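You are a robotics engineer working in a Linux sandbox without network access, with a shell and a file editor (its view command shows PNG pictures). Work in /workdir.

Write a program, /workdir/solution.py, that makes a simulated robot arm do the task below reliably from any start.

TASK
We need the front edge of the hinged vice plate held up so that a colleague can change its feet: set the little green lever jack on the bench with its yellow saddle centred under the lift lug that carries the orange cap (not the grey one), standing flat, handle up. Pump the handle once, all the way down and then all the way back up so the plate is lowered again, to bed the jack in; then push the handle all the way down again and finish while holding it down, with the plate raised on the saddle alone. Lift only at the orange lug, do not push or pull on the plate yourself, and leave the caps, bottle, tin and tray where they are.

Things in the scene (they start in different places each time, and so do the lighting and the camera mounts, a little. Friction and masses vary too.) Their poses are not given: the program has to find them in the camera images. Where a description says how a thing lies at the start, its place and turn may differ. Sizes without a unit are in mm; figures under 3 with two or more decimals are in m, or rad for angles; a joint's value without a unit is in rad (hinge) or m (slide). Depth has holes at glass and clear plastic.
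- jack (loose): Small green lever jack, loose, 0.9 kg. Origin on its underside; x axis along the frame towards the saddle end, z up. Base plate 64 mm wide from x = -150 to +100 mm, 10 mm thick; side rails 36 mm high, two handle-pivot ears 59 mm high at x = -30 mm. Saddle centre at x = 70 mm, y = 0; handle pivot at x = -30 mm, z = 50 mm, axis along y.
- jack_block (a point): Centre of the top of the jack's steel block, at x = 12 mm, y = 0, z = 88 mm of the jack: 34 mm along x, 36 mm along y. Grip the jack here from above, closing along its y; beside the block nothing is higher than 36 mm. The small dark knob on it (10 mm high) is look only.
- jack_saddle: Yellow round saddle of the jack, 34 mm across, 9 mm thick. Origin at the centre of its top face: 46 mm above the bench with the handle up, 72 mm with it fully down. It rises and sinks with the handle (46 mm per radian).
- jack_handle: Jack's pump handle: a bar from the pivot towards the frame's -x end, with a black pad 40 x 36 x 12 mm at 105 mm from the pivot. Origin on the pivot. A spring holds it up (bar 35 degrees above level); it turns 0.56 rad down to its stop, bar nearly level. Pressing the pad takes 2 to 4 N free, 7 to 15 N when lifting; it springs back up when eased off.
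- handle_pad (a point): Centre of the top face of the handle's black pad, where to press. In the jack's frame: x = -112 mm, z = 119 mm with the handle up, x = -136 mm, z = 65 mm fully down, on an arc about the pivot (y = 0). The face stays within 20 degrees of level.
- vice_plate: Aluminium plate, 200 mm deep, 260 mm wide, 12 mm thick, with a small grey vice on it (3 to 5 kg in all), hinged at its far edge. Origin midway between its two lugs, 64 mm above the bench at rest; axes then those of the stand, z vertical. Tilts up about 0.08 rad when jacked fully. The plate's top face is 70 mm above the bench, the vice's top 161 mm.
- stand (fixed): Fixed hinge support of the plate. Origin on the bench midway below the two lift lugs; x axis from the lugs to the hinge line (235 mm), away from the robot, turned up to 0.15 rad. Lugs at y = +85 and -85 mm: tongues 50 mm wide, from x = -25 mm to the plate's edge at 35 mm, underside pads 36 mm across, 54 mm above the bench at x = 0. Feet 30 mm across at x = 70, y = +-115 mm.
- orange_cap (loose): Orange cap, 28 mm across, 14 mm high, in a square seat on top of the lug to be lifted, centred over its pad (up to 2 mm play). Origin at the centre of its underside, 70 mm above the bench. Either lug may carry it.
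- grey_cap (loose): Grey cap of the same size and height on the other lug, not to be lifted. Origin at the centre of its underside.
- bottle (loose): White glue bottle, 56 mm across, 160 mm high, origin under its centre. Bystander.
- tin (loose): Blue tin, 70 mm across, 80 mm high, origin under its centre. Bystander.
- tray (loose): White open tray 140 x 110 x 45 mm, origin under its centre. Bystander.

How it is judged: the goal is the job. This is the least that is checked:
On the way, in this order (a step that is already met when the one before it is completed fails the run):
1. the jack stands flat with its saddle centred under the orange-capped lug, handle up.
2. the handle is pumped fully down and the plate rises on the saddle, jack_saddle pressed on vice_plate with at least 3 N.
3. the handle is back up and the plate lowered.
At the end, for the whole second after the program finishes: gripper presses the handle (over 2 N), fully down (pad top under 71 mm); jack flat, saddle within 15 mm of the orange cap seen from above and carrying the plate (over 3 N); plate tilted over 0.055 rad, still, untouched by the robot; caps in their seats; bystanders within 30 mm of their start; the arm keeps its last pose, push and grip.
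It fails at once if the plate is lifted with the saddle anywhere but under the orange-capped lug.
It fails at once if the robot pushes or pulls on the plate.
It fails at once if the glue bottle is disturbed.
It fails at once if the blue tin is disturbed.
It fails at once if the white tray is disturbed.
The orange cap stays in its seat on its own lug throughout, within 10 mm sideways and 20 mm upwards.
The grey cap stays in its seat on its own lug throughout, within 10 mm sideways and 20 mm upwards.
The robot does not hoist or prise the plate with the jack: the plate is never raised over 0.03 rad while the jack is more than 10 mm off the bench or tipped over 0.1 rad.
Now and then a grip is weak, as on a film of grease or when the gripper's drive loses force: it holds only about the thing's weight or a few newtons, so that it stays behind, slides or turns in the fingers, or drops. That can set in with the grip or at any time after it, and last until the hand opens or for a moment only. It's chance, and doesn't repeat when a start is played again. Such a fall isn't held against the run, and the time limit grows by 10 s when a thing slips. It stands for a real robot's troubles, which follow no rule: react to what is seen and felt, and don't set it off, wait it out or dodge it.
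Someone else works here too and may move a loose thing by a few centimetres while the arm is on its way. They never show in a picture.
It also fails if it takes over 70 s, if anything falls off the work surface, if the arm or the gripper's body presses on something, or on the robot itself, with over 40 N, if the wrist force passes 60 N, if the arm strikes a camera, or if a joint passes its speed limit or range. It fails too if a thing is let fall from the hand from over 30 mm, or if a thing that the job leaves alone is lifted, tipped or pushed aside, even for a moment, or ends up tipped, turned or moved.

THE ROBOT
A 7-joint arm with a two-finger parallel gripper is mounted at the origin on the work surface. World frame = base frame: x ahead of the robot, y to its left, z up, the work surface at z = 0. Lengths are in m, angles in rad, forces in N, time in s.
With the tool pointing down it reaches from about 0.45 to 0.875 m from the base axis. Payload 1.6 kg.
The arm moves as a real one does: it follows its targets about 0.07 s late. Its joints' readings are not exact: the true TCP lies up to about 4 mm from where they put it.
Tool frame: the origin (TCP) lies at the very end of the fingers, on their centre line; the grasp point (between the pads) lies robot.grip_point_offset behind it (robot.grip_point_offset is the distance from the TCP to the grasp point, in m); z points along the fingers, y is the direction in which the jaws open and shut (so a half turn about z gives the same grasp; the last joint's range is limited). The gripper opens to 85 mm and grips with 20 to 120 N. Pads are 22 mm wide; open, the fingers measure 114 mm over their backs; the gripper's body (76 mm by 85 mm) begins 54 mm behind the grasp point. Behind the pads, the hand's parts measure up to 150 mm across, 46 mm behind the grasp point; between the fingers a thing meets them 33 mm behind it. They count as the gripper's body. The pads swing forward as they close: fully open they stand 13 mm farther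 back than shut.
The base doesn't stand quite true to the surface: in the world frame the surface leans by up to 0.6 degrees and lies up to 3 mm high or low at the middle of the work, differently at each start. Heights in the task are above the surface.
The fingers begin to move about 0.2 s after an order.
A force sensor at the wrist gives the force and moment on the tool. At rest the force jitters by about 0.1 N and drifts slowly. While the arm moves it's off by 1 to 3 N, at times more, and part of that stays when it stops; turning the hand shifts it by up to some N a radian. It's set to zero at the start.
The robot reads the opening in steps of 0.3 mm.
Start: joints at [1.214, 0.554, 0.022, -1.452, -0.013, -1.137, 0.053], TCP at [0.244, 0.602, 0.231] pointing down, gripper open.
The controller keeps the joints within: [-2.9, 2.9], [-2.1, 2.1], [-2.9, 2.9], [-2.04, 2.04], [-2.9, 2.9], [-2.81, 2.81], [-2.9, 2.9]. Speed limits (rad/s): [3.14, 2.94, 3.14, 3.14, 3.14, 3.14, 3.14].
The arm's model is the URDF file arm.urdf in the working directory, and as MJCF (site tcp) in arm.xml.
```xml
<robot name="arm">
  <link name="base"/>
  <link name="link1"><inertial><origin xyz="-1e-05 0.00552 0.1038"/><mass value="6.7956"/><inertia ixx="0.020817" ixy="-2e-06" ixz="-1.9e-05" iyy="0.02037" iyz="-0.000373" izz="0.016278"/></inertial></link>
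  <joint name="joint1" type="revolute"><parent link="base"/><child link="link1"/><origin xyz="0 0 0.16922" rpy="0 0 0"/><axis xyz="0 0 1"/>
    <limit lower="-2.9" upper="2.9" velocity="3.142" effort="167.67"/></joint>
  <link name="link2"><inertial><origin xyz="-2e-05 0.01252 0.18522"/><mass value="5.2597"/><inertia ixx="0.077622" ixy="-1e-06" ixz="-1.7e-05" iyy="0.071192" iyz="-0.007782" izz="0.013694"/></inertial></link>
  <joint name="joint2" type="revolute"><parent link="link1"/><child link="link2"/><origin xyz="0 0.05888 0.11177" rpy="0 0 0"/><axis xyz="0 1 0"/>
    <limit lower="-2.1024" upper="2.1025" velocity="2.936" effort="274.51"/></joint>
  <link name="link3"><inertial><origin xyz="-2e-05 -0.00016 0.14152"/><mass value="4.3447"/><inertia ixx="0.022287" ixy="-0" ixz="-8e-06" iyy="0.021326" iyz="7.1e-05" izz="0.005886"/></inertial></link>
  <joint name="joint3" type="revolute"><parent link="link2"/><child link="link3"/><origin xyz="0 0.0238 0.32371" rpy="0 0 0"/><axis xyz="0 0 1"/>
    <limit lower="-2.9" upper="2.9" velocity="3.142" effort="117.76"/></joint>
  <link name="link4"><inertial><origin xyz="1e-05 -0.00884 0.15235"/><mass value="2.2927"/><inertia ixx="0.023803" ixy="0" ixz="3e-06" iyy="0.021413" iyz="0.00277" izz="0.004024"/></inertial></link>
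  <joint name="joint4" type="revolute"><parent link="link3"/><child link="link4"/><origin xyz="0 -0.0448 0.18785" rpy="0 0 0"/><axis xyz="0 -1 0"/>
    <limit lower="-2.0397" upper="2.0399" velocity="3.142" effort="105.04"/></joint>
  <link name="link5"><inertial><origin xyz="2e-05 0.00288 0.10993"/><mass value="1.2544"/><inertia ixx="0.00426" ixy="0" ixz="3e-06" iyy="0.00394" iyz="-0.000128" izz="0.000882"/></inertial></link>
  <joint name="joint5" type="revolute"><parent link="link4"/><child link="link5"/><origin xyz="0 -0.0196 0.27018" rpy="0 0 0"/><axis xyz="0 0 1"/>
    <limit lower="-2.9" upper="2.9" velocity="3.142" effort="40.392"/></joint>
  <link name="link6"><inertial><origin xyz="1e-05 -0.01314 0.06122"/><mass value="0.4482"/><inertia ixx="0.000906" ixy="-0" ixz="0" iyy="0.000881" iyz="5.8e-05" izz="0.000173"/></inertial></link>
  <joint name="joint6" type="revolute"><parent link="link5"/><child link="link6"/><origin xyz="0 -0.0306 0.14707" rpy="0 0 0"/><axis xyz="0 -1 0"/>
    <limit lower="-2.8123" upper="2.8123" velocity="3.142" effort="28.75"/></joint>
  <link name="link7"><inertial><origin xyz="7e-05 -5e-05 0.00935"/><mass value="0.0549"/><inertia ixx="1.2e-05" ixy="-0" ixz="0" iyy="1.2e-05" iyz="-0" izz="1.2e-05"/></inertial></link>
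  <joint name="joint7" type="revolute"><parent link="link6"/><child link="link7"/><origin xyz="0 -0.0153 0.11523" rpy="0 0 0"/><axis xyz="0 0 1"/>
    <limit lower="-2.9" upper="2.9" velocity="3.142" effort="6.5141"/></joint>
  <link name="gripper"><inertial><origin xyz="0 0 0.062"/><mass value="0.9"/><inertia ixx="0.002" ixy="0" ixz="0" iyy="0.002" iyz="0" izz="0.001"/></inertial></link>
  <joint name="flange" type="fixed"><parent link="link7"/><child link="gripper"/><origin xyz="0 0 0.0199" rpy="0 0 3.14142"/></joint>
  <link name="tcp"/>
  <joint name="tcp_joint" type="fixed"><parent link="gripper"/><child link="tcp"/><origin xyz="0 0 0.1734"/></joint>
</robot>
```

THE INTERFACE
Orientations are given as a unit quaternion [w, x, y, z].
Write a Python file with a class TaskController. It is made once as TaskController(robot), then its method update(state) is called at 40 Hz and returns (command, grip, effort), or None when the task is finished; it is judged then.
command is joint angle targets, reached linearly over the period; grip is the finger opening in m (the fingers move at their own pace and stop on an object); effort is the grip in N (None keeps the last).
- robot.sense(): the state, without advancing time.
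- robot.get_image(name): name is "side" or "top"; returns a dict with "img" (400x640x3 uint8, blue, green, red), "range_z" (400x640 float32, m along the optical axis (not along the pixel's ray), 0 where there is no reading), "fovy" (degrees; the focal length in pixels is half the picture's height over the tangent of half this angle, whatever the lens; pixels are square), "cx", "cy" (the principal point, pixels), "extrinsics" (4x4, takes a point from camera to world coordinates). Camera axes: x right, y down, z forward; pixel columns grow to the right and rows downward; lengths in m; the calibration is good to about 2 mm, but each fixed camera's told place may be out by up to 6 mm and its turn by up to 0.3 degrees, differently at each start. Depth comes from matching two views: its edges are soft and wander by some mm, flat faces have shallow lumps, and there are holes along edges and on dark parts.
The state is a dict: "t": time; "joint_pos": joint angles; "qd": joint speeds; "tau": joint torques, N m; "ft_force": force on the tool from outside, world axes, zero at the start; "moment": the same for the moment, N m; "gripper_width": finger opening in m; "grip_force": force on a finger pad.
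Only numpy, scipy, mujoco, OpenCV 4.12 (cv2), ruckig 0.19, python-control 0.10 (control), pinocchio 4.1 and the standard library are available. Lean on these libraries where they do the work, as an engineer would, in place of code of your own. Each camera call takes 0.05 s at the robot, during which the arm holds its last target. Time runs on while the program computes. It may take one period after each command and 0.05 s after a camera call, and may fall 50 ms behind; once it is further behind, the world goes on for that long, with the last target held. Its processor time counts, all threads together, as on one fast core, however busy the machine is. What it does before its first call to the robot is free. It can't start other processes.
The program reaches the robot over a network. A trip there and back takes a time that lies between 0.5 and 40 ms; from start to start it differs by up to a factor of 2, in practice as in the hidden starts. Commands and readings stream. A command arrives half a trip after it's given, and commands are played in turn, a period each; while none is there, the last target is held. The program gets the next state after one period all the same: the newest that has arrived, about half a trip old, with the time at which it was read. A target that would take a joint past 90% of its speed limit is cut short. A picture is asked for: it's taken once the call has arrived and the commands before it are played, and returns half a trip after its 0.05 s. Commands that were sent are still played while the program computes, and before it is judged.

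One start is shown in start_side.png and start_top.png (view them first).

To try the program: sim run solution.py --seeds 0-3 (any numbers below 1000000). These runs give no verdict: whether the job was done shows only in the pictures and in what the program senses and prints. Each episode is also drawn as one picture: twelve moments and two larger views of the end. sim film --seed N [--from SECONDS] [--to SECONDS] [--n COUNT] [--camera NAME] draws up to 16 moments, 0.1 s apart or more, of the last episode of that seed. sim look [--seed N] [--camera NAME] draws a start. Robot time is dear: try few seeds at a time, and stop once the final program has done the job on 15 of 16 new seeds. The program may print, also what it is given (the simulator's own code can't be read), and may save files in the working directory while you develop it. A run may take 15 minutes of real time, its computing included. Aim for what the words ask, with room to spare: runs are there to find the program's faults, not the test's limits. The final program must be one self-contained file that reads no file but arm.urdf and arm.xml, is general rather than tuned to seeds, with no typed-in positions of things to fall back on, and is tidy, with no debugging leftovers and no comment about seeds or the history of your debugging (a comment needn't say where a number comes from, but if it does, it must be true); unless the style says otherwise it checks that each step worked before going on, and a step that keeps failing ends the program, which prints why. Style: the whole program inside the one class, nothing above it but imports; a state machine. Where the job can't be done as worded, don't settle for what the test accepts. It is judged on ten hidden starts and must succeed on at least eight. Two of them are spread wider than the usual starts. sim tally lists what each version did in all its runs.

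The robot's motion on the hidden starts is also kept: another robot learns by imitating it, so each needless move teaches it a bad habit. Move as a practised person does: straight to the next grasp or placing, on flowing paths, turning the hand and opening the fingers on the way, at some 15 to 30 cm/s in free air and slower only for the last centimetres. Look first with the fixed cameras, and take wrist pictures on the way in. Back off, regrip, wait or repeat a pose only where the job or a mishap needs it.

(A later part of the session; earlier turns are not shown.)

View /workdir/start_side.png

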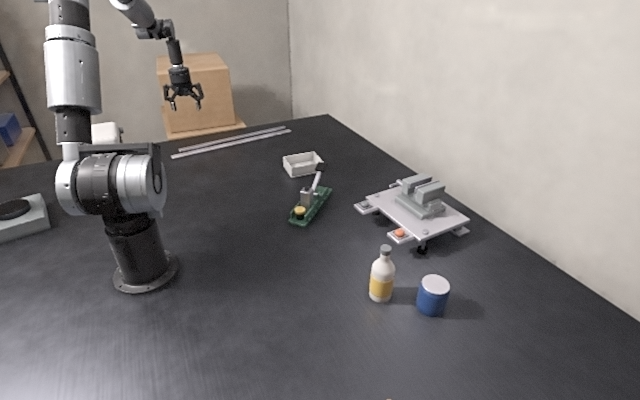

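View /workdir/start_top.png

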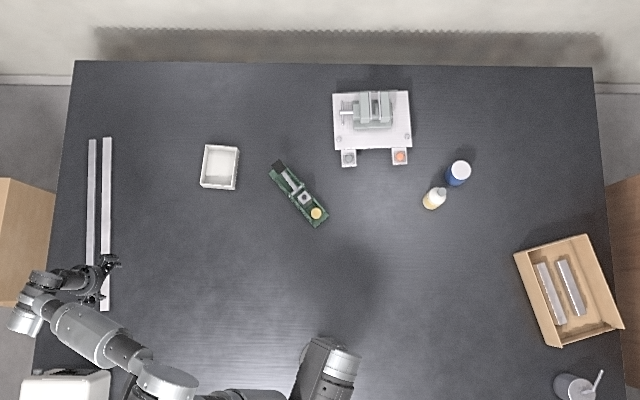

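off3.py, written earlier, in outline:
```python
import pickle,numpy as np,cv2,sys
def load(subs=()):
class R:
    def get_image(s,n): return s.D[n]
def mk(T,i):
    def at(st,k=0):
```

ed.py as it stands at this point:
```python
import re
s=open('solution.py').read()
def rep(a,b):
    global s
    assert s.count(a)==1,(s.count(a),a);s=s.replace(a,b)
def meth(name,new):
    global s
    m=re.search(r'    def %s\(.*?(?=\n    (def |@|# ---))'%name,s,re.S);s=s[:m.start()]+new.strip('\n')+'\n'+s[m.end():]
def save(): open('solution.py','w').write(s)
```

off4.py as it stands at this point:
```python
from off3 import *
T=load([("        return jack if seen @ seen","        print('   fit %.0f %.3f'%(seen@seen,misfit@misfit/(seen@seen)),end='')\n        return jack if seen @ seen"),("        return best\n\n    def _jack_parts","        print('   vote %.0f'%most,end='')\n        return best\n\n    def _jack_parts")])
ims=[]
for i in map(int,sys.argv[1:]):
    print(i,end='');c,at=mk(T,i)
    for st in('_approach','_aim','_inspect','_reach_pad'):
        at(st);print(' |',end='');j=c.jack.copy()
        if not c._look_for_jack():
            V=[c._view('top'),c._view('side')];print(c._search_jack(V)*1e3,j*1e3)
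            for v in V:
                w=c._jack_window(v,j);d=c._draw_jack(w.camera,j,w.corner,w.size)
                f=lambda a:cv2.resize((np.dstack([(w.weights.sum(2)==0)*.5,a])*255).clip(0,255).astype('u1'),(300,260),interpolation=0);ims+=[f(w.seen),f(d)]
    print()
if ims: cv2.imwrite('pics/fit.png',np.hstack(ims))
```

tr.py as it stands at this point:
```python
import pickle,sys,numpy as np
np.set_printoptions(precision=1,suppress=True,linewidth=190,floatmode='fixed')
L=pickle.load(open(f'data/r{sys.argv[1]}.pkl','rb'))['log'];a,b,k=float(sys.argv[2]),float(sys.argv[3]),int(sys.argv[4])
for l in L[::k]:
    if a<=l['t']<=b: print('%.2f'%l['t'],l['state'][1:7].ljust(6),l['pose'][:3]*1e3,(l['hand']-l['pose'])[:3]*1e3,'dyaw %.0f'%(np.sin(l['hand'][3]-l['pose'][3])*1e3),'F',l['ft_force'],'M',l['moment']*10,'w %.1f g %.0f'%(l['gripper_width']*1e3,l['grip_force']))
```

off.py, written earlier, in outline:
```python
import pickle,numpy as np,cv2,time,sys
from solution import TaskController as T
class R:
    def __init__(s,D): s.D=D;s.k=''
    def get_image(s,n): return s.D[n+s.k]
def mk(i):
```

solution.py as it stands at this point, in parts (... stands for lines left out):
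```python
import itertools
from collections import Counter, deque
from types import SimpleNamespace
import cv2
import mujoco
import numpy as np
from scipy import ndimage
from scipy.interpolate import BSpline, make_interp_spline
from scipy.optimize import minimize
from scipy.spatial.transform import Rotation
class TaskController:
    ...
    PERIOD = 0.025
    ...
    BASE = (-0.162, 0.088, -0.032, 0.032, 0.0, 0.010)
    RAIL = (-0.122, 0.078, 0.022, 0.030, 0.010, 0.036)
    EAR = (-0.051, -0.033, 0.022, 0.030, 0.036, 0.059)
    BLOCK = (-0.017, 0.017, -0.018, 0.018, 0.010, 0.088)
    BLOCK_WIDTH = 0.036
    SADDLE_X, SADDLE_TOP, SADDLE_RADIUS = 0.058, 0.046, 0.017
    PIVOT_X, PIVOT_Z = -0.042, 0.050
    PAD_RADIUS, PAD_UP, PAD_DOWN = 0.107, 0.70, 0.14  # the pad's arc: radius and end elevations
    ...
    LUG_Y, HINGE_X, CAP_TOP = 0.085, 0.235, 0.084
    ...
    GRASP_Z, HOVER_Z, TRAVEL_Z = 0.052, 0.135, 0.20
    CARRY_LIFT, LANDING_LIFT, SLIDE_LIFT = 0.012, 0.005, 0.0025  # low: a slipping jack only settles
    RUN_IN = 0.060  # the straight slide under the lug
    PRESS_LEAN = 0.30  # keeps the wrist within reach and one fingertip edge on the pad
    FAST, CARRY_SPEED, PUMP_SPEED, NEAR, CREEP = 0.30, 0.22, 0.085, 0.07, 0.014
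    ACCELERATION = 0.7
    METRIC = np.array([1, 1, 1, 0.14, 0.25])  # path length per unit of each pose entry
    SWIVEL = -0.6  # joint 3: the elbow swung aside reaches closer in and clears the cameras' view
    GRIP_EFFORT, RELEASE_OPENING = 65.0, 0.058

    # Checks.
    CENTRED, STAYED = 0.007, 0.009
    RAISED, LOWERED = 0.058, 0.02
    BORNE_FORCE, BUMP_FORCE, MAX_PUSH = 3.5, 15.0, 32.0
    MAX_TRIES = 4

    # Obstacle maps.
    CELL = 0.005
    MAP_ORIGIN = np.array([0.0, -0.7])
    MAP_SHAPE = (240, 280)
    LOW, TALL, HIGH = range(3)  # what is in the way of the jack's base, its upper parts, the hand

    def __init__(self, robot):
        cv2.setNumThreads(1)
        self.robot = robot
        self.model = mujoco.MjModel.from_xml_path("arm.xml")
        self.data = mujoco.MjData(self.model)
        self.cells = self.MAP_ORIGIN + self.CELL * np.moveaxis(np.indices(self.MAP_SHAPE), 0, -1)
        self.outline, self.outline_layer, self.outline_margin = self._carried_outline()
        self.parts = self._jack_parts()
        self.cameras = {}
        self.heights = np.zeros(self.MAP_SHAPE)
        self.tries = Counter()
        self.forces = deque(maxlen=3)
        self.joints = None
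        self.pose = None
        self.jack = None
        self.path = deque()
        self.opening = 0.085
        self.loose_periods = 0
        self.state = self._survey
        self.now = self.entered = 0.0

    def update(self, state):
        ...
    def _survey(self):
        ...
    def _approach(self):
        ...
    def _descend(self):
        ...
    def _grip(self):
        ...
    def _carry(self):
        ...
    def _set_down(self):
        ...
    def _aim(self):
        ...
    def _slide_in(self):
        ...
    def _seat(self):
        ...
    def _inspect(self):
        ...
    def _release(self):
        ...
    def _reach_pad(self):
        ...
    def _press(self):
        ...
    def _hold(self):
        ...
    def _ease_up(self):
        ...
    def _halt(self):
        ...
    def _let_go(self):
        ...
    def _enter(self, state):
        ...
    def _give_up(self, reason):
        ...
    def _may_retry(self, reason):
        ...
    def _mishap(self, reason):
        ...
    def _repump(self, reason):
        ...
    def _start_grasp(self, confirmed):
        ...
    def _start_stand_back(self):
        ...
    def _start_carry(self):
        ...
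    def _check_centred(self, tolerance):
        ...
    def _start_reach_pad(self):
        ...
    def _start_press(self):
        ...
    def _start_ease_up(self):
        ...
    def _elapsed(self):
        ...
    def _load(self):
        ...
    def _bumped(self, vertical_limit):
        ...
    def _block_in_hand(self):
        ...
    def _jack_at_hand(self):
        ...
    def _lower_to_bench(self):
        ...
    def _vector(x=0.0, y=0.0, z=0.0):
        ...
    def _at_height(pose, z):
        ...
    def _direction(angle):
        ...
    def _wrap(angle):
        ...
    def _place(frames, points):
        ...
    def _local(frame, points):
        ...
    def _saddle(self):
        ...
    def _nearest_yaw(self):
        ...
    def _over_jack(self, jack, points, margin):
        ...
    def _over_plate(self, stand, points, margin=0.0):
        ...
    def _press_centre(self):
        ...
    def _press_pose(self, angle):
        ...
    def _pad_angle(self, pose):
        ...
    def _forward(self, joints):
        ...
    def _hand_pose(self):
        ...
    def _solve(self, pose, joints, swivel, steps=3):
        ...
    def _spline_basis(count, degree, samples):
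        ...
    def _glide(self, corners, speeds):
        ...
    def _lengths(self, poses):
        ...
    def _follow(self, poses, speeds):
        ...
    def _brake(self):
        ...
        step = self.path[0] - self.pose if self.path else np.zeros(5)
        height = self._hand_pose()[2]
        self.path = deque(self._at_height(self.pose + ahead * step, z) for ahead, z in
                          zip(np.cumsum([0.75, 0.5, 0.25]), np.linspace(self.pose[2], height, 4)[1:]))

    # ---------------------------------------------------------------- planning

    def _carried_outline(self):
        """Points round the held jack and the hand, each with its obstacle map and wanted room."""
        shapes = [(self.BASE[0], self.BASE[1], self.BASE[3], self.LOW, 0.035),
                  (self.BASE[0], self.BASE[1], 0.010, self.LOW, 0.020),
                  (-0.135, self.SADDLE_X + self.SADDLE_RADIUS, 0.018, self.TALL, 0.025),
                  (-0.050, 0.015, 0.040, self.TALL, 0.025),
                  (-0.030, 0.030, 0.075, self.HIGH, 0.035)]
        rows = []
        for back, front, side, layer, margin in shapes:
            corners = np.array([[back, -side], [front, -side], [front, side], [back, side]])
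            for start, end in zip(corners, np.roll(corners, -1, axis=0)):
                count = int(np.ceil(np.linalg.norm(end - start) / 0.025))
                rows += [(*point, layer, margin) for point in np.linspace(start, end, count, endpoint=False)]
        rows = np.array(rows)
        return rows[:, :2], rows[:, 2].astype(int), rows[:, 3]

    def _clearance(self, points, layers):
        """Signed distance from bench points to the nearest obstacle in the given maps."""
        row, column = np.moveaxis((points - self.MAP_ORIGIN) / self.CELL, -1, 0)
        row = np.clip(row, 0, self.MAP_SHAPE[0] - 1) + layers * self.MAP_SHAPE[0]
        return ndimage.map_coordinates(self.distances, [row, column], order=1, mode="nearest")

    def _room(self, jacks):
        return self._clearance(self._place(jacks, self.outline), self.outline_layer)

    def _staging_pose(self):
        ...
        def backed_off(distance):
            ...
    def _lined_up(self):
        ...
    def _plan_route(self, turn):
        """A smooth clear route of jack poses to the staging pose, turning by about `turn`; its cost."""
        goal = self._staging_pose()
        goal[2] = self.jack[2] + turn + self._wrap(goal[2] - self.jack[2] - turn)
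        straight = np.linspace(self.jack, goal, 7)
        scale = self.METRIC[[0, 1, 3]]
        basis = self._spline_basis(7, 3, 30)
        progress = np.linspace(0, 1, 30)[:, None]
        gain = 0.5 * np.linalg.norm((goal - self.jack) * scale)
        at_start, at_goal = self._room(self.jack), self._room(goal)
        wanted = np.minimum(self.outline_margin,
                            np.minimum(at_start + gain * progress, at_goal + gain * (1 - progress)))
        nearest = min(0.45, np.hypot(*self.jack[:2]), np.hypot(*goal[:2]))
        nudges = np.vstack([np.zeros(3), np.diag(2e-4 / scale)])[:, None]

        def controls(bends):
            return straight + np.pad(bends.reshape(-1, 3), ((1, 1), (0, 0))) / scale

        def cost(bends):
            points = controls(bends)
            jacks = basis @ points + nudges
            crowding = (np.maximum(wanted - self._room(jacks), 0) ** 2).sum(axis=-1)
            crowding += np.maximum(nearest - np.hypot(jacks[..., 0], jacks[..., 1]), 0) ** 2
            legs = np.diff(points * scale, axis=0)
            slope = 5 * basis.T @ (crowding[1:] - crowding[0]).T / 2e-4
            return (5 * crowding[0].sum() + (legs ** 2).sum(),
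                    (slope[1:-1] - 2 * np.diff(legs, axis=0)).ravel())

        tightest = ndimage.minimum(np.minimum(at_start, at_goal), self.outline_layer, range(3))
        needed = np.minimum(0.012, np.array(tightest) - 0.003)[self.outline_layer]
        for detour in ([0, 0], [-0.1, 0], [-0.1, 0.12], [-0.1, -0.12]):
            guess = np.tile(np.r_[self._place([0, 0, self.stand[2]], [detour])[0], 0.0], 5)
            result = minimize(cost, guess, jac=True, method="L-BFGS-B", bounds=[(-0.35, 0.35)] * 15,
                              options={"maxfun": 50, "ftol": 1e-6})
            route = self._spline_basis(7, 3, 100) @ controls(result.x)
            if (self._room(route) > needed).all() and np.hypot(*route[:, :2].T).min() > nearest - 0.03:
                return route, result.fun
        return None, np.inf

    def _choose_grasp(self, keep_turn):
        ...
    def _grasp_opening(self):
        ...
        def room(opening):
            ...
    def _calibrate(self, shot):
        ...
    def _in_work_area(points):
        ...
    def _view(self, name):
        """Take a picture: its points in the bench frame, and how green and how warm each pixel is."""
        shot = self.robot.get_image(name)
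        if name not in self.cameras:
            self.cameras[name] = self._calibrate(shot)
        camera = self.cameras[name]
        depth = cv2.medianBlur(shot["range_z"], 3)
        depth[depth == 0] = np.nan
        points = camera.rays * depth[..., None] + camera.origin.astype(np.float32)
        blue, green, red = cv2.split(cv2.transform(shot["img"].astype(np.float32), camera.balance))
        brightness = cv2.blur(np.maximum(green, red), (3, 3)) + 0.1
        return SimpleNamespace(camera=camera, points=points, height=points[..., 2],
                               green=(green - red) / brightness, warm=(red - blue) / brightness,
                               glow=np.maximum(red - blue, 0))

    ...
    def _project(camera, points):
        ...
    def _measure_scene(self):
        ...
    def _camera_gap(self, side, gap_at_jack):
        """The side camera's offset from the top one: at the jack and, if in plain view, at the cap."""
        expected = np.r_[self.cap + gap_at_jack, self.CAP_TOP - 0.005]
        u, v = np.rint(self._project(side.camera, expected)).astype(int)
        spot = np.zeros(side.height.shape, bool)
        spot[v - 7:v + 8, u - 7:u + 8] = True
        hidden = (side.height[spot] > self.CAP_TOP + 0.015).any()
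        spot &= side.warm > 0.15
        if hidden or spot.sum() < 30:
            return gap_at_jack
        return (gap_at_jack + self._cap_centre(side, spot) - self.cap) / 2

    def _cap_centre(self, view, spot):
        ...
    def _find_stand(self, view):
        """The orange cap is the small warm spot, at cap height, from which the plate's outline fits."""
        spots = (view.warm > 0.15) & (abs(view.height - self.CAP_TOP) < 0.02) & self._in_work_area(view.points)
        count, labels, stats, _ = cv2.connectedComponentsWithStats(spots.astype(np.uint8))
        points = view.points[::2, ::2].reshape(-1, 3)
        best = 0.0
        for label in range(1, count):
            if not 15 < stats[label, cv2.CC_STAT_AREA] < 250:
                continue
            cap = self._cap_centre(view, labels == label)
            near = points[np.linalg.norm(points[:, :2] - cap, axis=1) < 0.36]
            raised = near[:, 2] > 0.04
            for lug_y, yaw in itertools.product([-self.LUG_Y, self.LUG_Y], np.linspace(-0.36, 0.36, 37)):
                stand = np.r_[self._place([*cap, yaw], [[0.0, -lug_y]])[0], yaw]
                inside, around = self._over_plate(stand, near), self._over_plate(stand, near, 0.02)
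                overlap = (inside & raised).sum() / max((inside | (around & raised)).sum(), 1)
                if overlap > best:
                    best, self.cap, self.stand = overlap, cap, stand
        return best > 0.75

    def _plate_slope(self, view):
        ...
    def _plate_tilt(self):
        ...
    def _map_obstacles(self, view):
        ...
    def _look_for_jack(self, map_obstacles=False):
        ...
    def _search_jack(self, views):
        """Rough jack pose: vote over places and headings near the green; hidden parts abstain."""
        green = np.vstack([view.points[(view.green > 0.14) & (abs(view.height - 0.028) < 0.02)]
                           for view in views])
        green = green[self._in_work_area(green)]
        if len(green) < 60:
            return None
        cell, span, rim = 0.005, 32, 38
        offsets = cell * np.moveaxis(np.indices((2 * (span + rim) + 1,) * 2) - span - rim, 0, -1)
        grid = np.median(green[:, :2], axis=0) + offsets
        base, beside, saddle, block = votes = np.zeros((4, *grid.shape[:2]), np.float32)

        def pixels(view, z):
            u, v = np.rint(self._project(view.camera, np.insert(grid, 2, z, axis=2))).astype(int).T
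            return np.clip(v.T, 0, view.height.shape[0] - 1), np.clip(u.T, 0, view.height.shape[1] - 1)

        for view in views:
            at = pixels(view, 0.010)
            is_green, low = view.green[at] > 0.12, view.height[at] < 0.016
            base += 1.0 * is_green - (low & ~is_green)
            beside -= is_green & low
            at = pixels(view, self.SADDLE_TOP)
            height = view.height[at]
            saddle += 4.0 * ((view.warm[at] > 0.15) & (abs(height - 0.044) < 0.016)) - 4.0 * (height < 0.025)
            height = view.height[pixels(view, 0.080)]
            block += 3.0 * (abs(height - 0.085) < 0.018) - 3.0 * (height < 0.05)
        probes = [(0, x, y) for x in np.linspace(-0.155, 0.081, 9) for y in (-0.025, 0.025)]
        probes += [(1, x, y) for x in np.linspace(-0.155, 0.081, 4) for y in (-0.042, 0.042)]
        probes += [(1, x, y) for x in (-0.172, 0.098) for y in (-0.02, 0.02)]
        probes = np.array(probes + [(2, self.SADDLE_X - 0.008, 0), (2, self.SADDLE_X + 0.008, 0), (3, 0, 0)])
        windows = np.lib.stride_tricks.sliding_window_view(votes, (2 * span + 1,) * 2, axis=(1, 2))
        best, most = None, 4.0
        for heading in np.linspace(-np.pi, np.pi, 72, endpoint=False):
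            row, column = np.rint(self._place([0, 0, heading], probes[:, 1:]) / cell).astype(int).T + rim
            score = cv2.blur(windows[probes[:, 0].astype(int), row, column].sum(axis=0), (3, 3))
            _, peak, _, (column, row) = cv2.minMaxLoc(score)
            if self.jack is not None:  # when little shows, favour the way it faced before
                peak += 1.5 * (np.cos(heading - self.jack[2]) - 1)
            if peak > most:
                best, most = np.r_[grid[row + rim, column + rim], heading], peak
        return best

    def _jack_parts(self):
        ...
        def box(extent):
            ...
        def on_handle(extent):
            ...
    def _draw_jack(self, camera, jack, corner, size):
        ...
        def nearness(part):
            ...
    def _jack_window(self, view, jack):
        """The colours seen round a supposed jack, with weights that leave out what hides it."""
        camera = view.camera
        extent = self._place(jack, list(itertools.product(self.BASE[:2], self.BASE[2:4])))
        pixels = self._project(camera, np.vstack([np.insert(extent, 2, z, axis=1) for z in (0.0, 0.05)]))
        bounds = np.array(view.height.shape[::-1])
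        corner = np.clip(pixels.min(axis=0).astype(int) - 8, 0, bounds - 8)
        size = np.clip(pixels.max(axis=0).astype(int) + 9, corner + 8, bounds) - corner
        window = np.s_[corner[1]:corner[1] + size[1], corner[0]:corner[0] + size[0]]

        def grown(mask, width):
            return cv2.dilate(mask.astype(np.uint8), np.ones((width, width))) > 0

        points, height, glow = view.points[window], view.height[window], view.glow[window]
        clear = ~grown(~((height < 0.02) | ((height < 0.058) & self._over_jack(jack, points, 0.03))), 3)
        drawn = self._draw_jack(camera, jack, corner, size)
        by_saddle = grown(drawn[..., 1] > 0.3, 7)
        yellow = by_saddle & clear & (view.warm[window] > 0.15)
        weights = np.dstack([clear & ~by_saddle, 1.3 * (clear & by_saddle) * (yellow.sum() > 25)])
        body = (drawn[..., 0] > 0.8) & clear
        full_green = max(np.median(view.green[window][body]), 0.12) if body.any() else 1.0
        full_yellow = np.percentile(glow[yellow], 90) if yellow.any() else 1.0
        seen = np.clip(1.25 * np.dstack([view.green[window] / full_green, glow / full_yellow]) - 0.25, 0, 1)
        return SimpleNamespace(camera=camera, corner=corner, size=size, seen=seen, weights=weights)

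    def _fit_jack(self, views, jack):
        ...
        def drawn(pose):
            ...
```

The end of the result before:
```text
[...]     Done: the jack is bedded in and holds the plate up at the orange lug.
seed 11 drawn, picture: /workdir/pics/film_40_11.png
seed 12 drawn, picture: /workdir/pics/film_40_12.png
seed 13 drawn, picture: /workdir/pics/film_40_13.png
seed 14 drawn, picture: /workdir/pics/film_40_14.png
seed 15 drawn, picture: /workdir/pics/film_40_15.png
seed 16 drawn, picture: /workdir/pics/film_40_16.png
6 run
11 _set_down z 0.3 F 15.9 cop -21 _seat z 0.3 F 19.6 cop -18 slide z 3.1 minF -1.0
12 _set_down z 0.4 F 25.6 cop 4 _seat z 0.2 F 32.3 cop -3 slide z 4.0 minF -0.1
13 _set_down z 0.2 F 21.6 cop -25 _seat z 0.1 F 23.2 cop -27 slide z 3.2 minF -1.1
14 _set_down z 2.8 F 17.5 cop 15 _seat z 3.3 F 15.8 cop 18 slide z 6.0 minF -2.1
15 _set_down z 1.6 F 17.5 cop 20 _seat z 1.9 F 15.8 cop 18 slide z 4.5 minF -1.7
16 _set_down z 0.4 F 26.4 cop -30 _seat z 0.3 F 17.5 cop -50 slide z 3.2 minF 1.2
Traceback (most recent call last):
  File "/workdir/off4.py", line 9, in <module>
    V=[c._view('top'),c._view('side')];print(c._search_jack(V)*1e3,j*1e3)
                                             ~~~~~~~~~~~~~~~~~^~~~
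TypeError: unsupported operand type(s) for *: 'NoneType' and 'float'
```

```bash
cd /workdir; python - <<'E'
from off3 import *
ims=[]
for i in(11,16):
    c,at=mk(load(),i);j=c.jack.copy();at('_approach');V=[c._view('top'),c._view('side')];g=c._search_jack(V);print(j*1e3,g)
    jj=c._fit_jack(V,j if g is None else g);print(jj is not None and jj*1e3);j=j if jj is None else jj
    for n,v in zip(('top','side'),V):
        G=v.points[(v.green>.14)&(abs(v.height-.028)<.02)];print(len(G),np.median(G,0)*1e3)
        u,w=c._project(v.camera,np.r_[j[:2],.03]).astype(int);W=np.s_[w-60:w+60,u-60:u+60]
        H=cv2.applyColorMap(np.nan_to_num(v.height[W]/.14*255).clip(0,255).astype('u1'),cv2.COLORMAP_TURBO)
        ims+=[cv2.resize(a,(300,300),interpolation=0) for a in(c.robot.D[n]['img'][W],H)]
cv2.imwrite('pics/fit.png',np.vstack([np.hstack(ims[:4]),np.hstack(ims[4:])]))
E
```

View /workdir/pics/fit.png

```text
[  522.4    -6.6 -2154.5] None
[  521.5    -6.2 -2144.6]
125 [495.2 -37.8  18.3]
224 [ 598.3 -399.6   23.3]
[  510.4   110.1  2895.3] [ 0.5  0.1  2.9]
[  529.2   103.6  2854.4]
316 [ 506.0   91.1   19.0]
704 [ 562.4   75.8   25.9]
```

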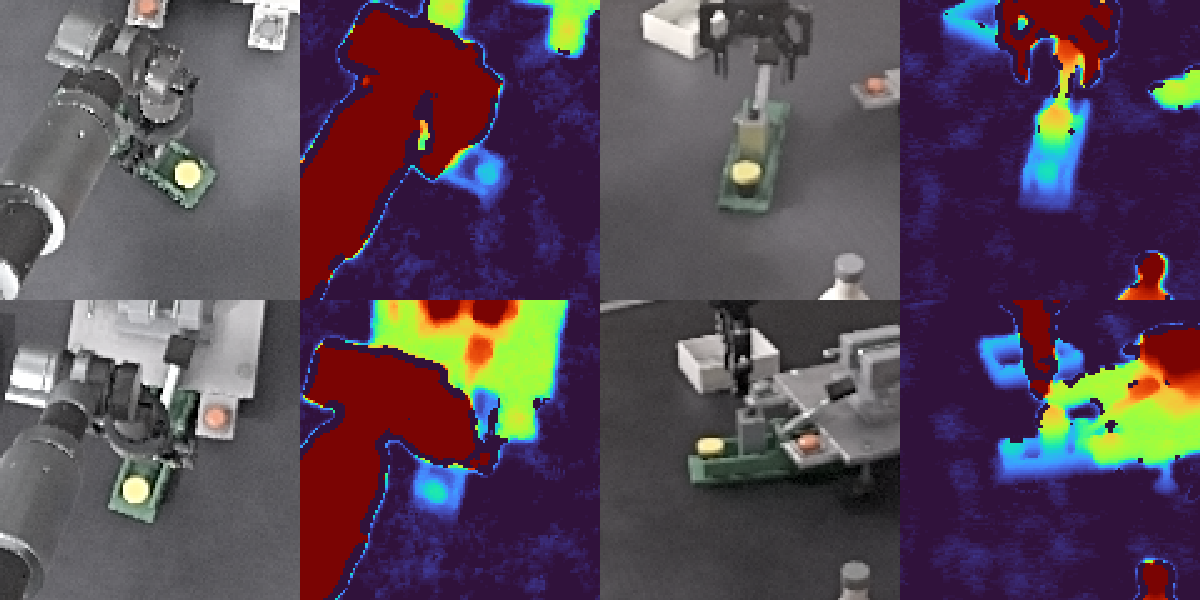

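```bash
cd /workdir; cat > e7.py <<'E'
from ed import *
rep('''                               green=(green - red) / brightness, warm=(red - blue) / brightness,
                               glow=np.maximum(red - blue, 0))''','''                               green=(green - red - 2 * np.maximum(blue - green, 0)) / brightness,
                               warm=(red - blue) / brightness, glow=np.maximum(red - blue, 0))''')
rep("(view.green > 0.14)","(view.green > self.GREEN)")
rep("view.green[at] > 0.12","view.green[at] > self.GREEN")
rep("[body]), 0.12)","[body]), self.GREEN)")
import ed
ed.s=ed.s.replace("warm > 0.15","warm > self.WARM").replace("warm[at] > 0.15","warm[at] > self.WARM").replace("warm[window] > 0.15","warm[window] > self.WARM")
rep("    # Obstacle maps.","    # The least tint, as a share of brightness, of the jack's green and of yellow or orange.\n    GREEN, WARM = 0.10, 0.15\n\n    # Obstacle maps.")
save()
E
python e7.py; python off4.py 1 2 4 5 6 7 8 9 10 11 12 13 14 15 16; python tr.py 16 4.1 7.0 4;  python tr.py 15 6.3 8 4; python - <<'E'
import off,numpy as np,cv2
from off3 import *
ims=[]
for i in(16,11,2,4,15,7):
    c,at=mk(load(),i);at('_approach');c._look_for_jack(True);r=c._plan_route(c.turn)[0];rm=c._room(r);print(i,[round(rm[:,c.outline_layer==k].min()*1e3) for k in range(3)]);ims.append(off.draw(c,r))
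cv2.imwrite('pics/fit.png',cv2.resize(np.vstack([np.hstack(ims[:3]),np.hstack(ims[3:])]),None,fx=.7,fy=.7,interpolation=3))
E
```

View /workdir/pics/fit.png

```text
1   vote 33   fit 597 0.078   fit 760 0.074 |   vote 37   fit 1152 0.068 |   vote 29   fit 1289 0.094 |   vote 26   fit 1120 0.109 |   vote 25   fit 1006 0.094
2   vote 45   fit 595 0.119   fit 766 0.044 |   vote 35   fit 1165 0.079 |   vote 27   fit 1598 0.069 |   vote 20   fit 1372 0.083 |   vote 19   fit 1130 0.045
4   vote 40   fit 569 0.111   fit 820 0.037 |   vote 35   fit 1242 0.047 |   vote 26   fit 1472 0.065 |   vote 29   fit 1382 0.065 |   vote 26   fit 1173 0.037
5   vote 38   fit 723 0.090   fit 718 0.086 |   vote 32   fit 1001 0.089 |   vote 33   fit 1496 0.092 |   vote 32   fit 1353 0.094 |   vote 29   fit 1198 0.072
6   vote 44   fit 670 0.057   fit 897 0.062 |   vote 38   fit 1415 0.057 |   vote 28   fit 1317 0.055 |   vote 31   fit 1275 0.051 |   vote 30   fit 1132 0.048
7   vote 40   fit 622 0.075   fit 963 0.033 |   vote 31   fit 1449 0.054 |   vote 31   fit 1334 0.058 |   vote 27   fit 1289 0.052 |   vote 24   fit 1063 0.035
8   vote 34   fit 740 0.110   fit 723 0.042 |   vote 37   fit 1271 0.060 |   vote 30   fit 1282 0.069 |   vote 27   fit 1185 0.076 |   vote 29   fit 1090 0.065
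9   vote 41   fit 564 0.090   fit 800 0.039 |   vote 44   fit 1232 0.056 |   vote 29   fit 1576 0.065 |   vote 30   fit 1479 0.063 |   vote 28   fit 1259 0.047
10   vote 36   fit 666 0.073   fit 507 0.081 |   vote 29   fit 936 0.076 |   vote 26   fit 1457 0.059 |   vote 26   fit 1515 0.062 |   vote 23   fit 1289 0.049
11   vote 37   fit 591 0.066   fit 404 0.046 |   vote 31   fit 608 0.046 |   vote 30   fit 1296 0.064 |   vote 28   fit 1185 0.067 |   vote 26   fit 1022 0.039
12   vote 41   fit 666 0.059   fit 707 0.079 |   vote 32   fit 981 0.079 |   vote 30   fit 1345 0.078 |   vote 26   fit 1233 0.077 |   vote 23   fit 1059 0.063
13   vote 36   fit 644 0.070   fit 545 0.035 |   vote 30   fit 1046 0.044 |   vote 31   fit 1615 0.071 |   vote 24   fit 1491 0.065 |   vote 23   fit 1201 0.051
14   vote 39   fit 719 0.055   fit 606 0.071 |   vote 35   fit 1118 0.076 |   vote 31   fit 1001 0.091 |   vote 31   fit 1121 0.101 |   vote 24   fit 731 0.072
15   vote 39   fit 654 0.068   fit 942 0.049 |   vote 35   fit 1401 0.063 |   vote 32   fit 1394 0.088 |   vote 33   fit 1409 0.102 |   vote 27   fit 1134 0.078
16   vote 41   fit 562 0.097   fit 629 0.086 |   vote 33   fit 775 0.092 |   vote 32   fit 1561 0.073 |   vote 33   fit 1518 0.072 |   vote 30   fit 1264 0.065
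4.11 grip   [529.2 103.6  52.0] [-0.3 -0.2 -0.7] dyaw -0 F [-1.3  1.1  0.0] M [ 0.5  0.4 -0.5] w 67.9 g 0
4.21 grip   [529.2 103.6  52.0] [-0.2 -0.2 -0.4] dyaw -0 F [-1.3  0.9  0.2] M [ 1.1  0.5 -0.4] w 56.1 g 0
4.31 grip   [529.2 103.6  52.0] [ 0.2  0.2 -0.0] dyaw -0 F [-0.8  4.0  2.3] M [ 5.6 -0.7 -0.1] w 41.0 g 1
4.41 carry  [529.2 103.6  52.9] [ 0.4 -0.3 -0.5] dyaw -1 F [-2.4  1.2 -0.6] M [ 3.0  1.6 -0.2] w 35.8 g 65
4.51 carry  [527.2 105.0  56.5] [ 2.4 -1.6 -4.1] dyaw 10 F [-0.7  0.9 -7.3] M [ 1.4 -0.2 -0.0] w 35.8 g 64
4.61 carry  [520.0 109.8  61.9] [ 7.4 -6.2 -7.9] dyaw 43 F [ -1.2  -0.7 -10.4] M [ 0.6  2.6 -0.3] w 35.8 g 64
4.71 carry  [507.7 117.4  63.9] [ 13.5 -10.4  -5.1] dyaw 87 F [-0.5  0.4 -8.8] M [ 0.1  0.5 -0.3] w 35.8 g 64
4.81 carry  [494.0 125.0  64.0] [ 16.3 -10.6  -1.0] dyaw 121 F [ 0.6  1.6 -6.7] M [ 1.4  1.5 -0.3] w 35.8 g 64
4.91 carry  [481.6 130.3  64.0] [14.4 -7.6 -0.4] dyaw 143 F [-1.2  1.3 -9.1] M [ 2.4  3.0 -0.3] w 35.8 g 64
5.01 carry  [471.4 132.4  64.0] [11.2 -3.2 -0.6] dyaw 162 F [ -2.3   1.9 -11.0] M [ 3.0  3.1 -0.4] w 35.8 g 64
5.11 carry  [464.1 130.8  64.0] [ 7.6  1.5 -0.6] dyaw 175 F [-2.1  2.6 -8.9] M [ 3.3  2.9 -0.4] w 35.8 g 64
5.21 carry  [459.3 126.6  64.0] [ 4.5  5.2 -0.5] dyaw 181 F [-2.8  1.5 -8.0] M [ 3.5  2.7 -0.5] w 35.8 g 64
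5.31 carry  [455.9 121.0  64.0] [ 2.8  7.2 -0.4] dyaw 182 F [-2.1  3.1 -9.9] M [ 3.3  1.9 -0.5] w 35.8 g 64
5.41 carry  [453.5 114.7  64.0] [ 1.5  8.7 -0.4] dyaw 182 F [ -2.2   1.4 -10.8] M [ 3.4  1.7 -0.4] w 35.8 g 64
5.51 carry  [452.0 107.6  64.0] [ 0.5  9.6 -0.4] dyaw 181 F [-0.8  2.2 -8.5] M [ 3.5  1.3 -0.5] w 35.8 g 64
5.61 carry  [450.9 100.1  64.0] [-0.1 10.1 -0.4] dyaw 181 F [-2.1  1.5 -8.7] M [ 2.6  0.7 -0.5] w 35.8 g 64
5.71 carry  [450.1  92.4  64.0] [ 0.6 11.0  0.6] dyaw 180 F [-0.2  3.3 -9.0] M [ 4.6  0.2 -0.3] w 35.8 g 64
5.81 carry  [449.5  84.7  64.0] [ 0.9 10.2  0.9] dyaw 178 F [-0.4  2.2 -9.4] M [ 3.1 -0.3 -0.3] w 35.8 g 64
5.91 carry  [449.0  76.8  64.0] [ 0.4 10.4  0.5] dyaw 178 F [-0.6  2.0 -8.5] M [ 3.4 -0.3 -0.3] w 35.8 g 64
6.01 carry  [448.5  68.9  64.0] [ 0.3 10.6  0.4] dyaw 179 F [-0.1  4.0 -9.5] M [ 3.4 -0.9 -0.2] w 35.8 g 64
6.11 carry  [448.5  61.0  64.0] [-0.0 10.6  0.4] dyaw 178 F [-0.9  2.4 -9.0] M [ 3.2 -1.0 -0.2] w 35.8 g 64
6.21 carry  [449.1  53.1  64.0] [-0.8 10.5  0.4] dyaw 178 F [-0.7  1.8 -9.1] M [ 2.8 -1.4 -0.1] w 35.8 g 64
6.31 carry  [450.3  45.2  63.9] [-1.5 10.5  0.4] dyaw 178 F [ 0.3  2.1 -8.8] M [ 2.5 -1.7 -0.1] w 35.8 g 64
6.41 carry  [452.0  37.3  62.3] [-2.3 10.2  1.9] dyaw 175 F [ 0.5  1.0 -8.0] M [ 1.7 -2.1  0.1] w 35.8 g 64
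6.51 carry  [454.0  29.8  59.9] [-3.2  9.3  3.1] dyaw 164 F [ 1.9  1.1 -8.3] M [ 1.7 -2.1 -0.0] w 35.8 g 64
6.61 carry  [455.6  24.4  58.2] [-3.2  7.0  2.4] dyaw 125 F [ 0.7  0.5 -9.4] M [ 1.4 -2.5 -0.0] w 35.8 g 64
6.71 carry  [456.5  21.6  57.3] [-2.9  3.5  0.9] dyaw 69 F [ 0.5  1.6 -9.0] M [ 0.8 -2.7 -0.1] w 35.8 g 64
6.81 carry  [456.8  20.9  57.0] [-2.3  0.8 -0.0] dyaw 22 F [ 1.6  1.0 -9.6] M [ 0.7 -2.9 -0.0] w 35.8 g 64
6.91 set_do [456.8  20.8  56.3] [-0.9 -0.1  0.9] dyaw 3 F [ 1.4  1.5 -8.8] M [ 1.1 -2.9  0.1] w 35.8 g 64
6.37 set_do [599.1  25.3  52.6] [-0.2 -0.6  1.0] dyaw -1 F [-3.1 -1.6 10.6] M [ 3.4  5.9 -0.4] w 35.0 g 67
6.63 slide_ [599.6  25.3  53.4] [-0.1 -0.4  0.2] dyaw 1 F [-2.4 -1.7  8.5] M [0.3 5.6 0.2] w 35.0 g 67
6.73 slide_ [603.6  24.9  55.2] [-3.9  0.0 -1.6] dyaw 0 F [-1.2 -1.8  0.4] M [-0.3  3.9  0.4] w 35.0 g 66
6.83 slide_ [611.8  24.2  56.0] [-9.7  2.0 -1.3] dyaw -1 F [-1.3  0.1 -8.6] M [ 0.9  0.3 -0.4] w 35.0 g 66
6.93 slide_ [622.6  23.2  56.1] [-12.5   3.0   0.2] dyaw 1 F [-0.6 -0.1 -7.5] M [ 0.5 -0.6 -0.3] w 35.0 g 66
7.03 slide_ [634.6  22.0  56.1] [-13.6   2.7   0.3] dyaw 1 F [-0.7 -0.4 -7.8] M [ 0.3 -0.5 -0.3] w 35.0 g 65
7.13 slide_ [645.6  20.8  56.0] [-13.1   2.4  -0.2] dyaw 1 F [ 0.4 -0.2 -7.1] M [ 1.0  1.3 -0.2] w 35.0 g 66
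7.23 slide_ [654.3  19.8  55.9] [-10.3   1.9  -0.5] dyaw 1 F [ 0.7 -0.9 -6.3] M [ 1.4  1.4 -0.2] w 35.0 g 66
7.33 slide_ [658.9  19.2  55.5] [-5.8  1.1 -0.4] dyaw 1 F [ 0.9 -0.5 -6.4] M [ 1.0  1.2 -0.2] w 35.0 g 66
7.43 slide_ [659.5  19.2  55.3] [-0.9  0.3 -0.6] dyaw 0 F [ 1.2 -0.5 -6.3] M [ 1.2  0.8 -0.1] w 35.0 g 66
7.53 seat   [659.5  19.2  54.3] [-0.0  0.1  0.2] dyaw 0 F [ 0.3 -0.9 -5.8] M [ 0.6  0.9 -0.1] w 35.0 g 65
7.63 seat   [659.5  19.2  52.9] [-0.1  0.1  1.5] dyaw 0 F [ 0.4 -0.8 -6.1] M [ 0.8  1.0 -0.1] w 35.0 g 65
7.73 seat   [659.5  19.2  51.5] [0.2 0.1 2.6] dyaw 1 F [ 0.2 -1.2 -5.8] M [0.6 1.2 0.0] w 35.0 g 65
8.00 releas [659.5  19.2  52.9] [ 0.4 -0.0  1.0] dyaw 1 F [-1.5  1.5  8.7] M [7.1 3.9 0.1] w 35.0 g 68
16 [18, -51, 108]
11 [86, 17, 181]
2 [42, 13, 25]
4 [71, 10, 169]
15 [85, 8, 121]
7 [49, 16, 131]
```

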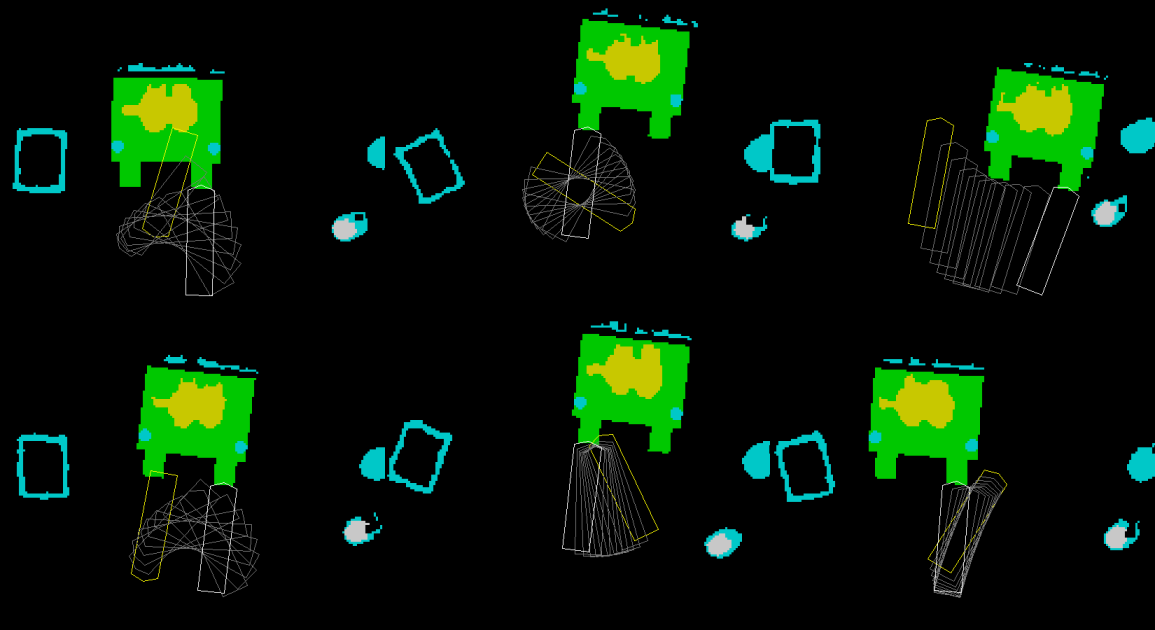

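```bash
cd /workdir; cat > e8.py <<'E'
from ed import *
meth('_carried_outline','''
    def _carried_outline(self):
        """Points round the held jack and the hand, each with its part, obstacle map and wanted room."""
        parts = [(self.BASE[0], self.BASE[1], self.BASE[3], self.LOW, 0.035),  # base
                 (self.BASE[0], self.BASE[1], 0.010, self.LOW, 0.020),  # middle of the base
                 (0.041, 0.075, 0.017, self.TALL, 0.025),  # saddle
                 (-0.017, 0.017, 0.036, self.TALL, 0.025),  # block and fingers
                 (-0.051, -0.033, 0.033, self.TALL, 0.025),  # pivot
                 (-0.085, -0.051, 0.010, self.TALL, 0.025),  # handle, up to the plate's height
                 (-0.135, -0.085, 0.018, self.TALL, 0.020),  # handle, above the plate's height
                 (-0.145, -0.105, 0.018, self.HIGH, 0.020),  # pad
                 (-0.030, 0.030, 0.075, self.HIGH, 0.035)]  # hand
        points, labels = [], []
        for part, (back, front, side, layer, margin) in enumerate(parts):
            corners = np.array([[back, -side], [front, -side], [front, side], [back, side]])
            for start, end in zip(corners, np.roll(corners, -1, axis=0)):
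                count = int(np.ceil(np.linalg.norm(end - start) / 0.025))
                points.extend(np.linspace(start, end, count, endpoint=False))
                labels += [(part, layer, margin)] * count
        return np.array(points), *map(np.array, zip(*labels))
''')
rep("self.outline, self.outline_layer, self.outline_margin =","self.outline, self.outline_part, self.outline_layer, self.outline_margin =")
rep('''        tightest = ndimage.minimum(np.minimum(at_start, at_goal), self.outline_layer, range(3))
        needed = np.minimum(0.012, np.array(tightest) - 0.003)[self.outline_layer]
''','''        tightest = ndimage.minimum(np.minimum(at_start, at_goal), self.outline_part, self.outline_part)
        needed = np.minimum(0.010, tightest - 0.003)
''')
save()
E
python e8.py; cat > prob.py <<'E'
from off import *
from types import SimpleNamespace as NS
rng=np.random.default_rng(0);r,c,_=mk(0);U=rng.uniform;out=[];nr=0
for k in range(60):
    c.stand=np.array([U(.56,.72),U(-.15,.16),U(-.15,.15)]);c.cap=c._place(c.stand,[[0,rng.choice([-.085,.085])]])[0]
    c.heights*=0;c.heights[(lambda x,y:(abs(x-.15)<.05)&(abs(y)<.06))(*c._local(c.stand,c.cells))]=.16;c._map_obstacles(NS(height=np.zeros((4,4)),points=np.zeros((4,4,3))))
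    for m in range(25):
        c.jack=np.array([U(.41,.63),U(-.06,.26),U(-3.14,3.14)])
        if np.hypot(*c.jack[:2])<.46 or c._room(c.jack)[np.isin(c.outline_part,[0,1,4,5,7])].min()<.001 or c._clearance(c._place(c.jack,[[a,b] for a in(-.017,0,.017) for b in(-.018,0,.018)]),1).min()<.001: continue
        o=c._grasp_opening();rm=c._clearance(c._place(c.jack,[[a,b] for a in(-.012,.012) for b in(-o/2-.015,o/2+.015)]),1).min();out.append(rm)
        if c._choose_grasp(False) is None: nr+=1;print(c._local(c.stand,c.jack),c.jack[2]-c.stand[2],rm)
out=np.array(out);print(len(out),nr,[(t,(out<t).mean().round(3)) for t in(0,.004,.008,.012)])
E
OMP_NUM_THREADS=1 python prob.py
```

```text
(np.float64(-0.03987275374782741), np.float64(0.2554414833371929)) 2.0915717746421407 0.12375019633956787
(np.float64(-0.10116443034605792), np.float64(0.237528922192531)) 2.3955382542227532 0.13094304385460812
(np.float64(-0.04299888807836709), np.float64(0.19989050083417395)) -1.513204748243943 0.06814146833806499
(np.float64(-0.07277831597214346), np.float64(0.24219432384713038)) 2.014478233813885 0.13226998363635908
(np.float64(-0.08747830608029082), np.float64(0.08997967202738848)) 0.5427309264905219 0.025895258572625614
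(np.float64(-0.07126346769941297), np.float64(0.25795490541764526)) 2.2736144359006567 0.12996293859850616
(np.float64(-0.026937243183977198), np.float64(0.26037954197949836)) 1.5968964659606038 0.12182271174524903
(np.float64(-0.10672892402011), np.float64(0.24524013668084294)) 2.3892995790176945 0.14106894935754835
1035 8 [(0, np.float64(0.016)), (0.004, np.float64(0.023)), (0.008, np.float64(0.03)), (0.012, np.float64(0.049))]
```

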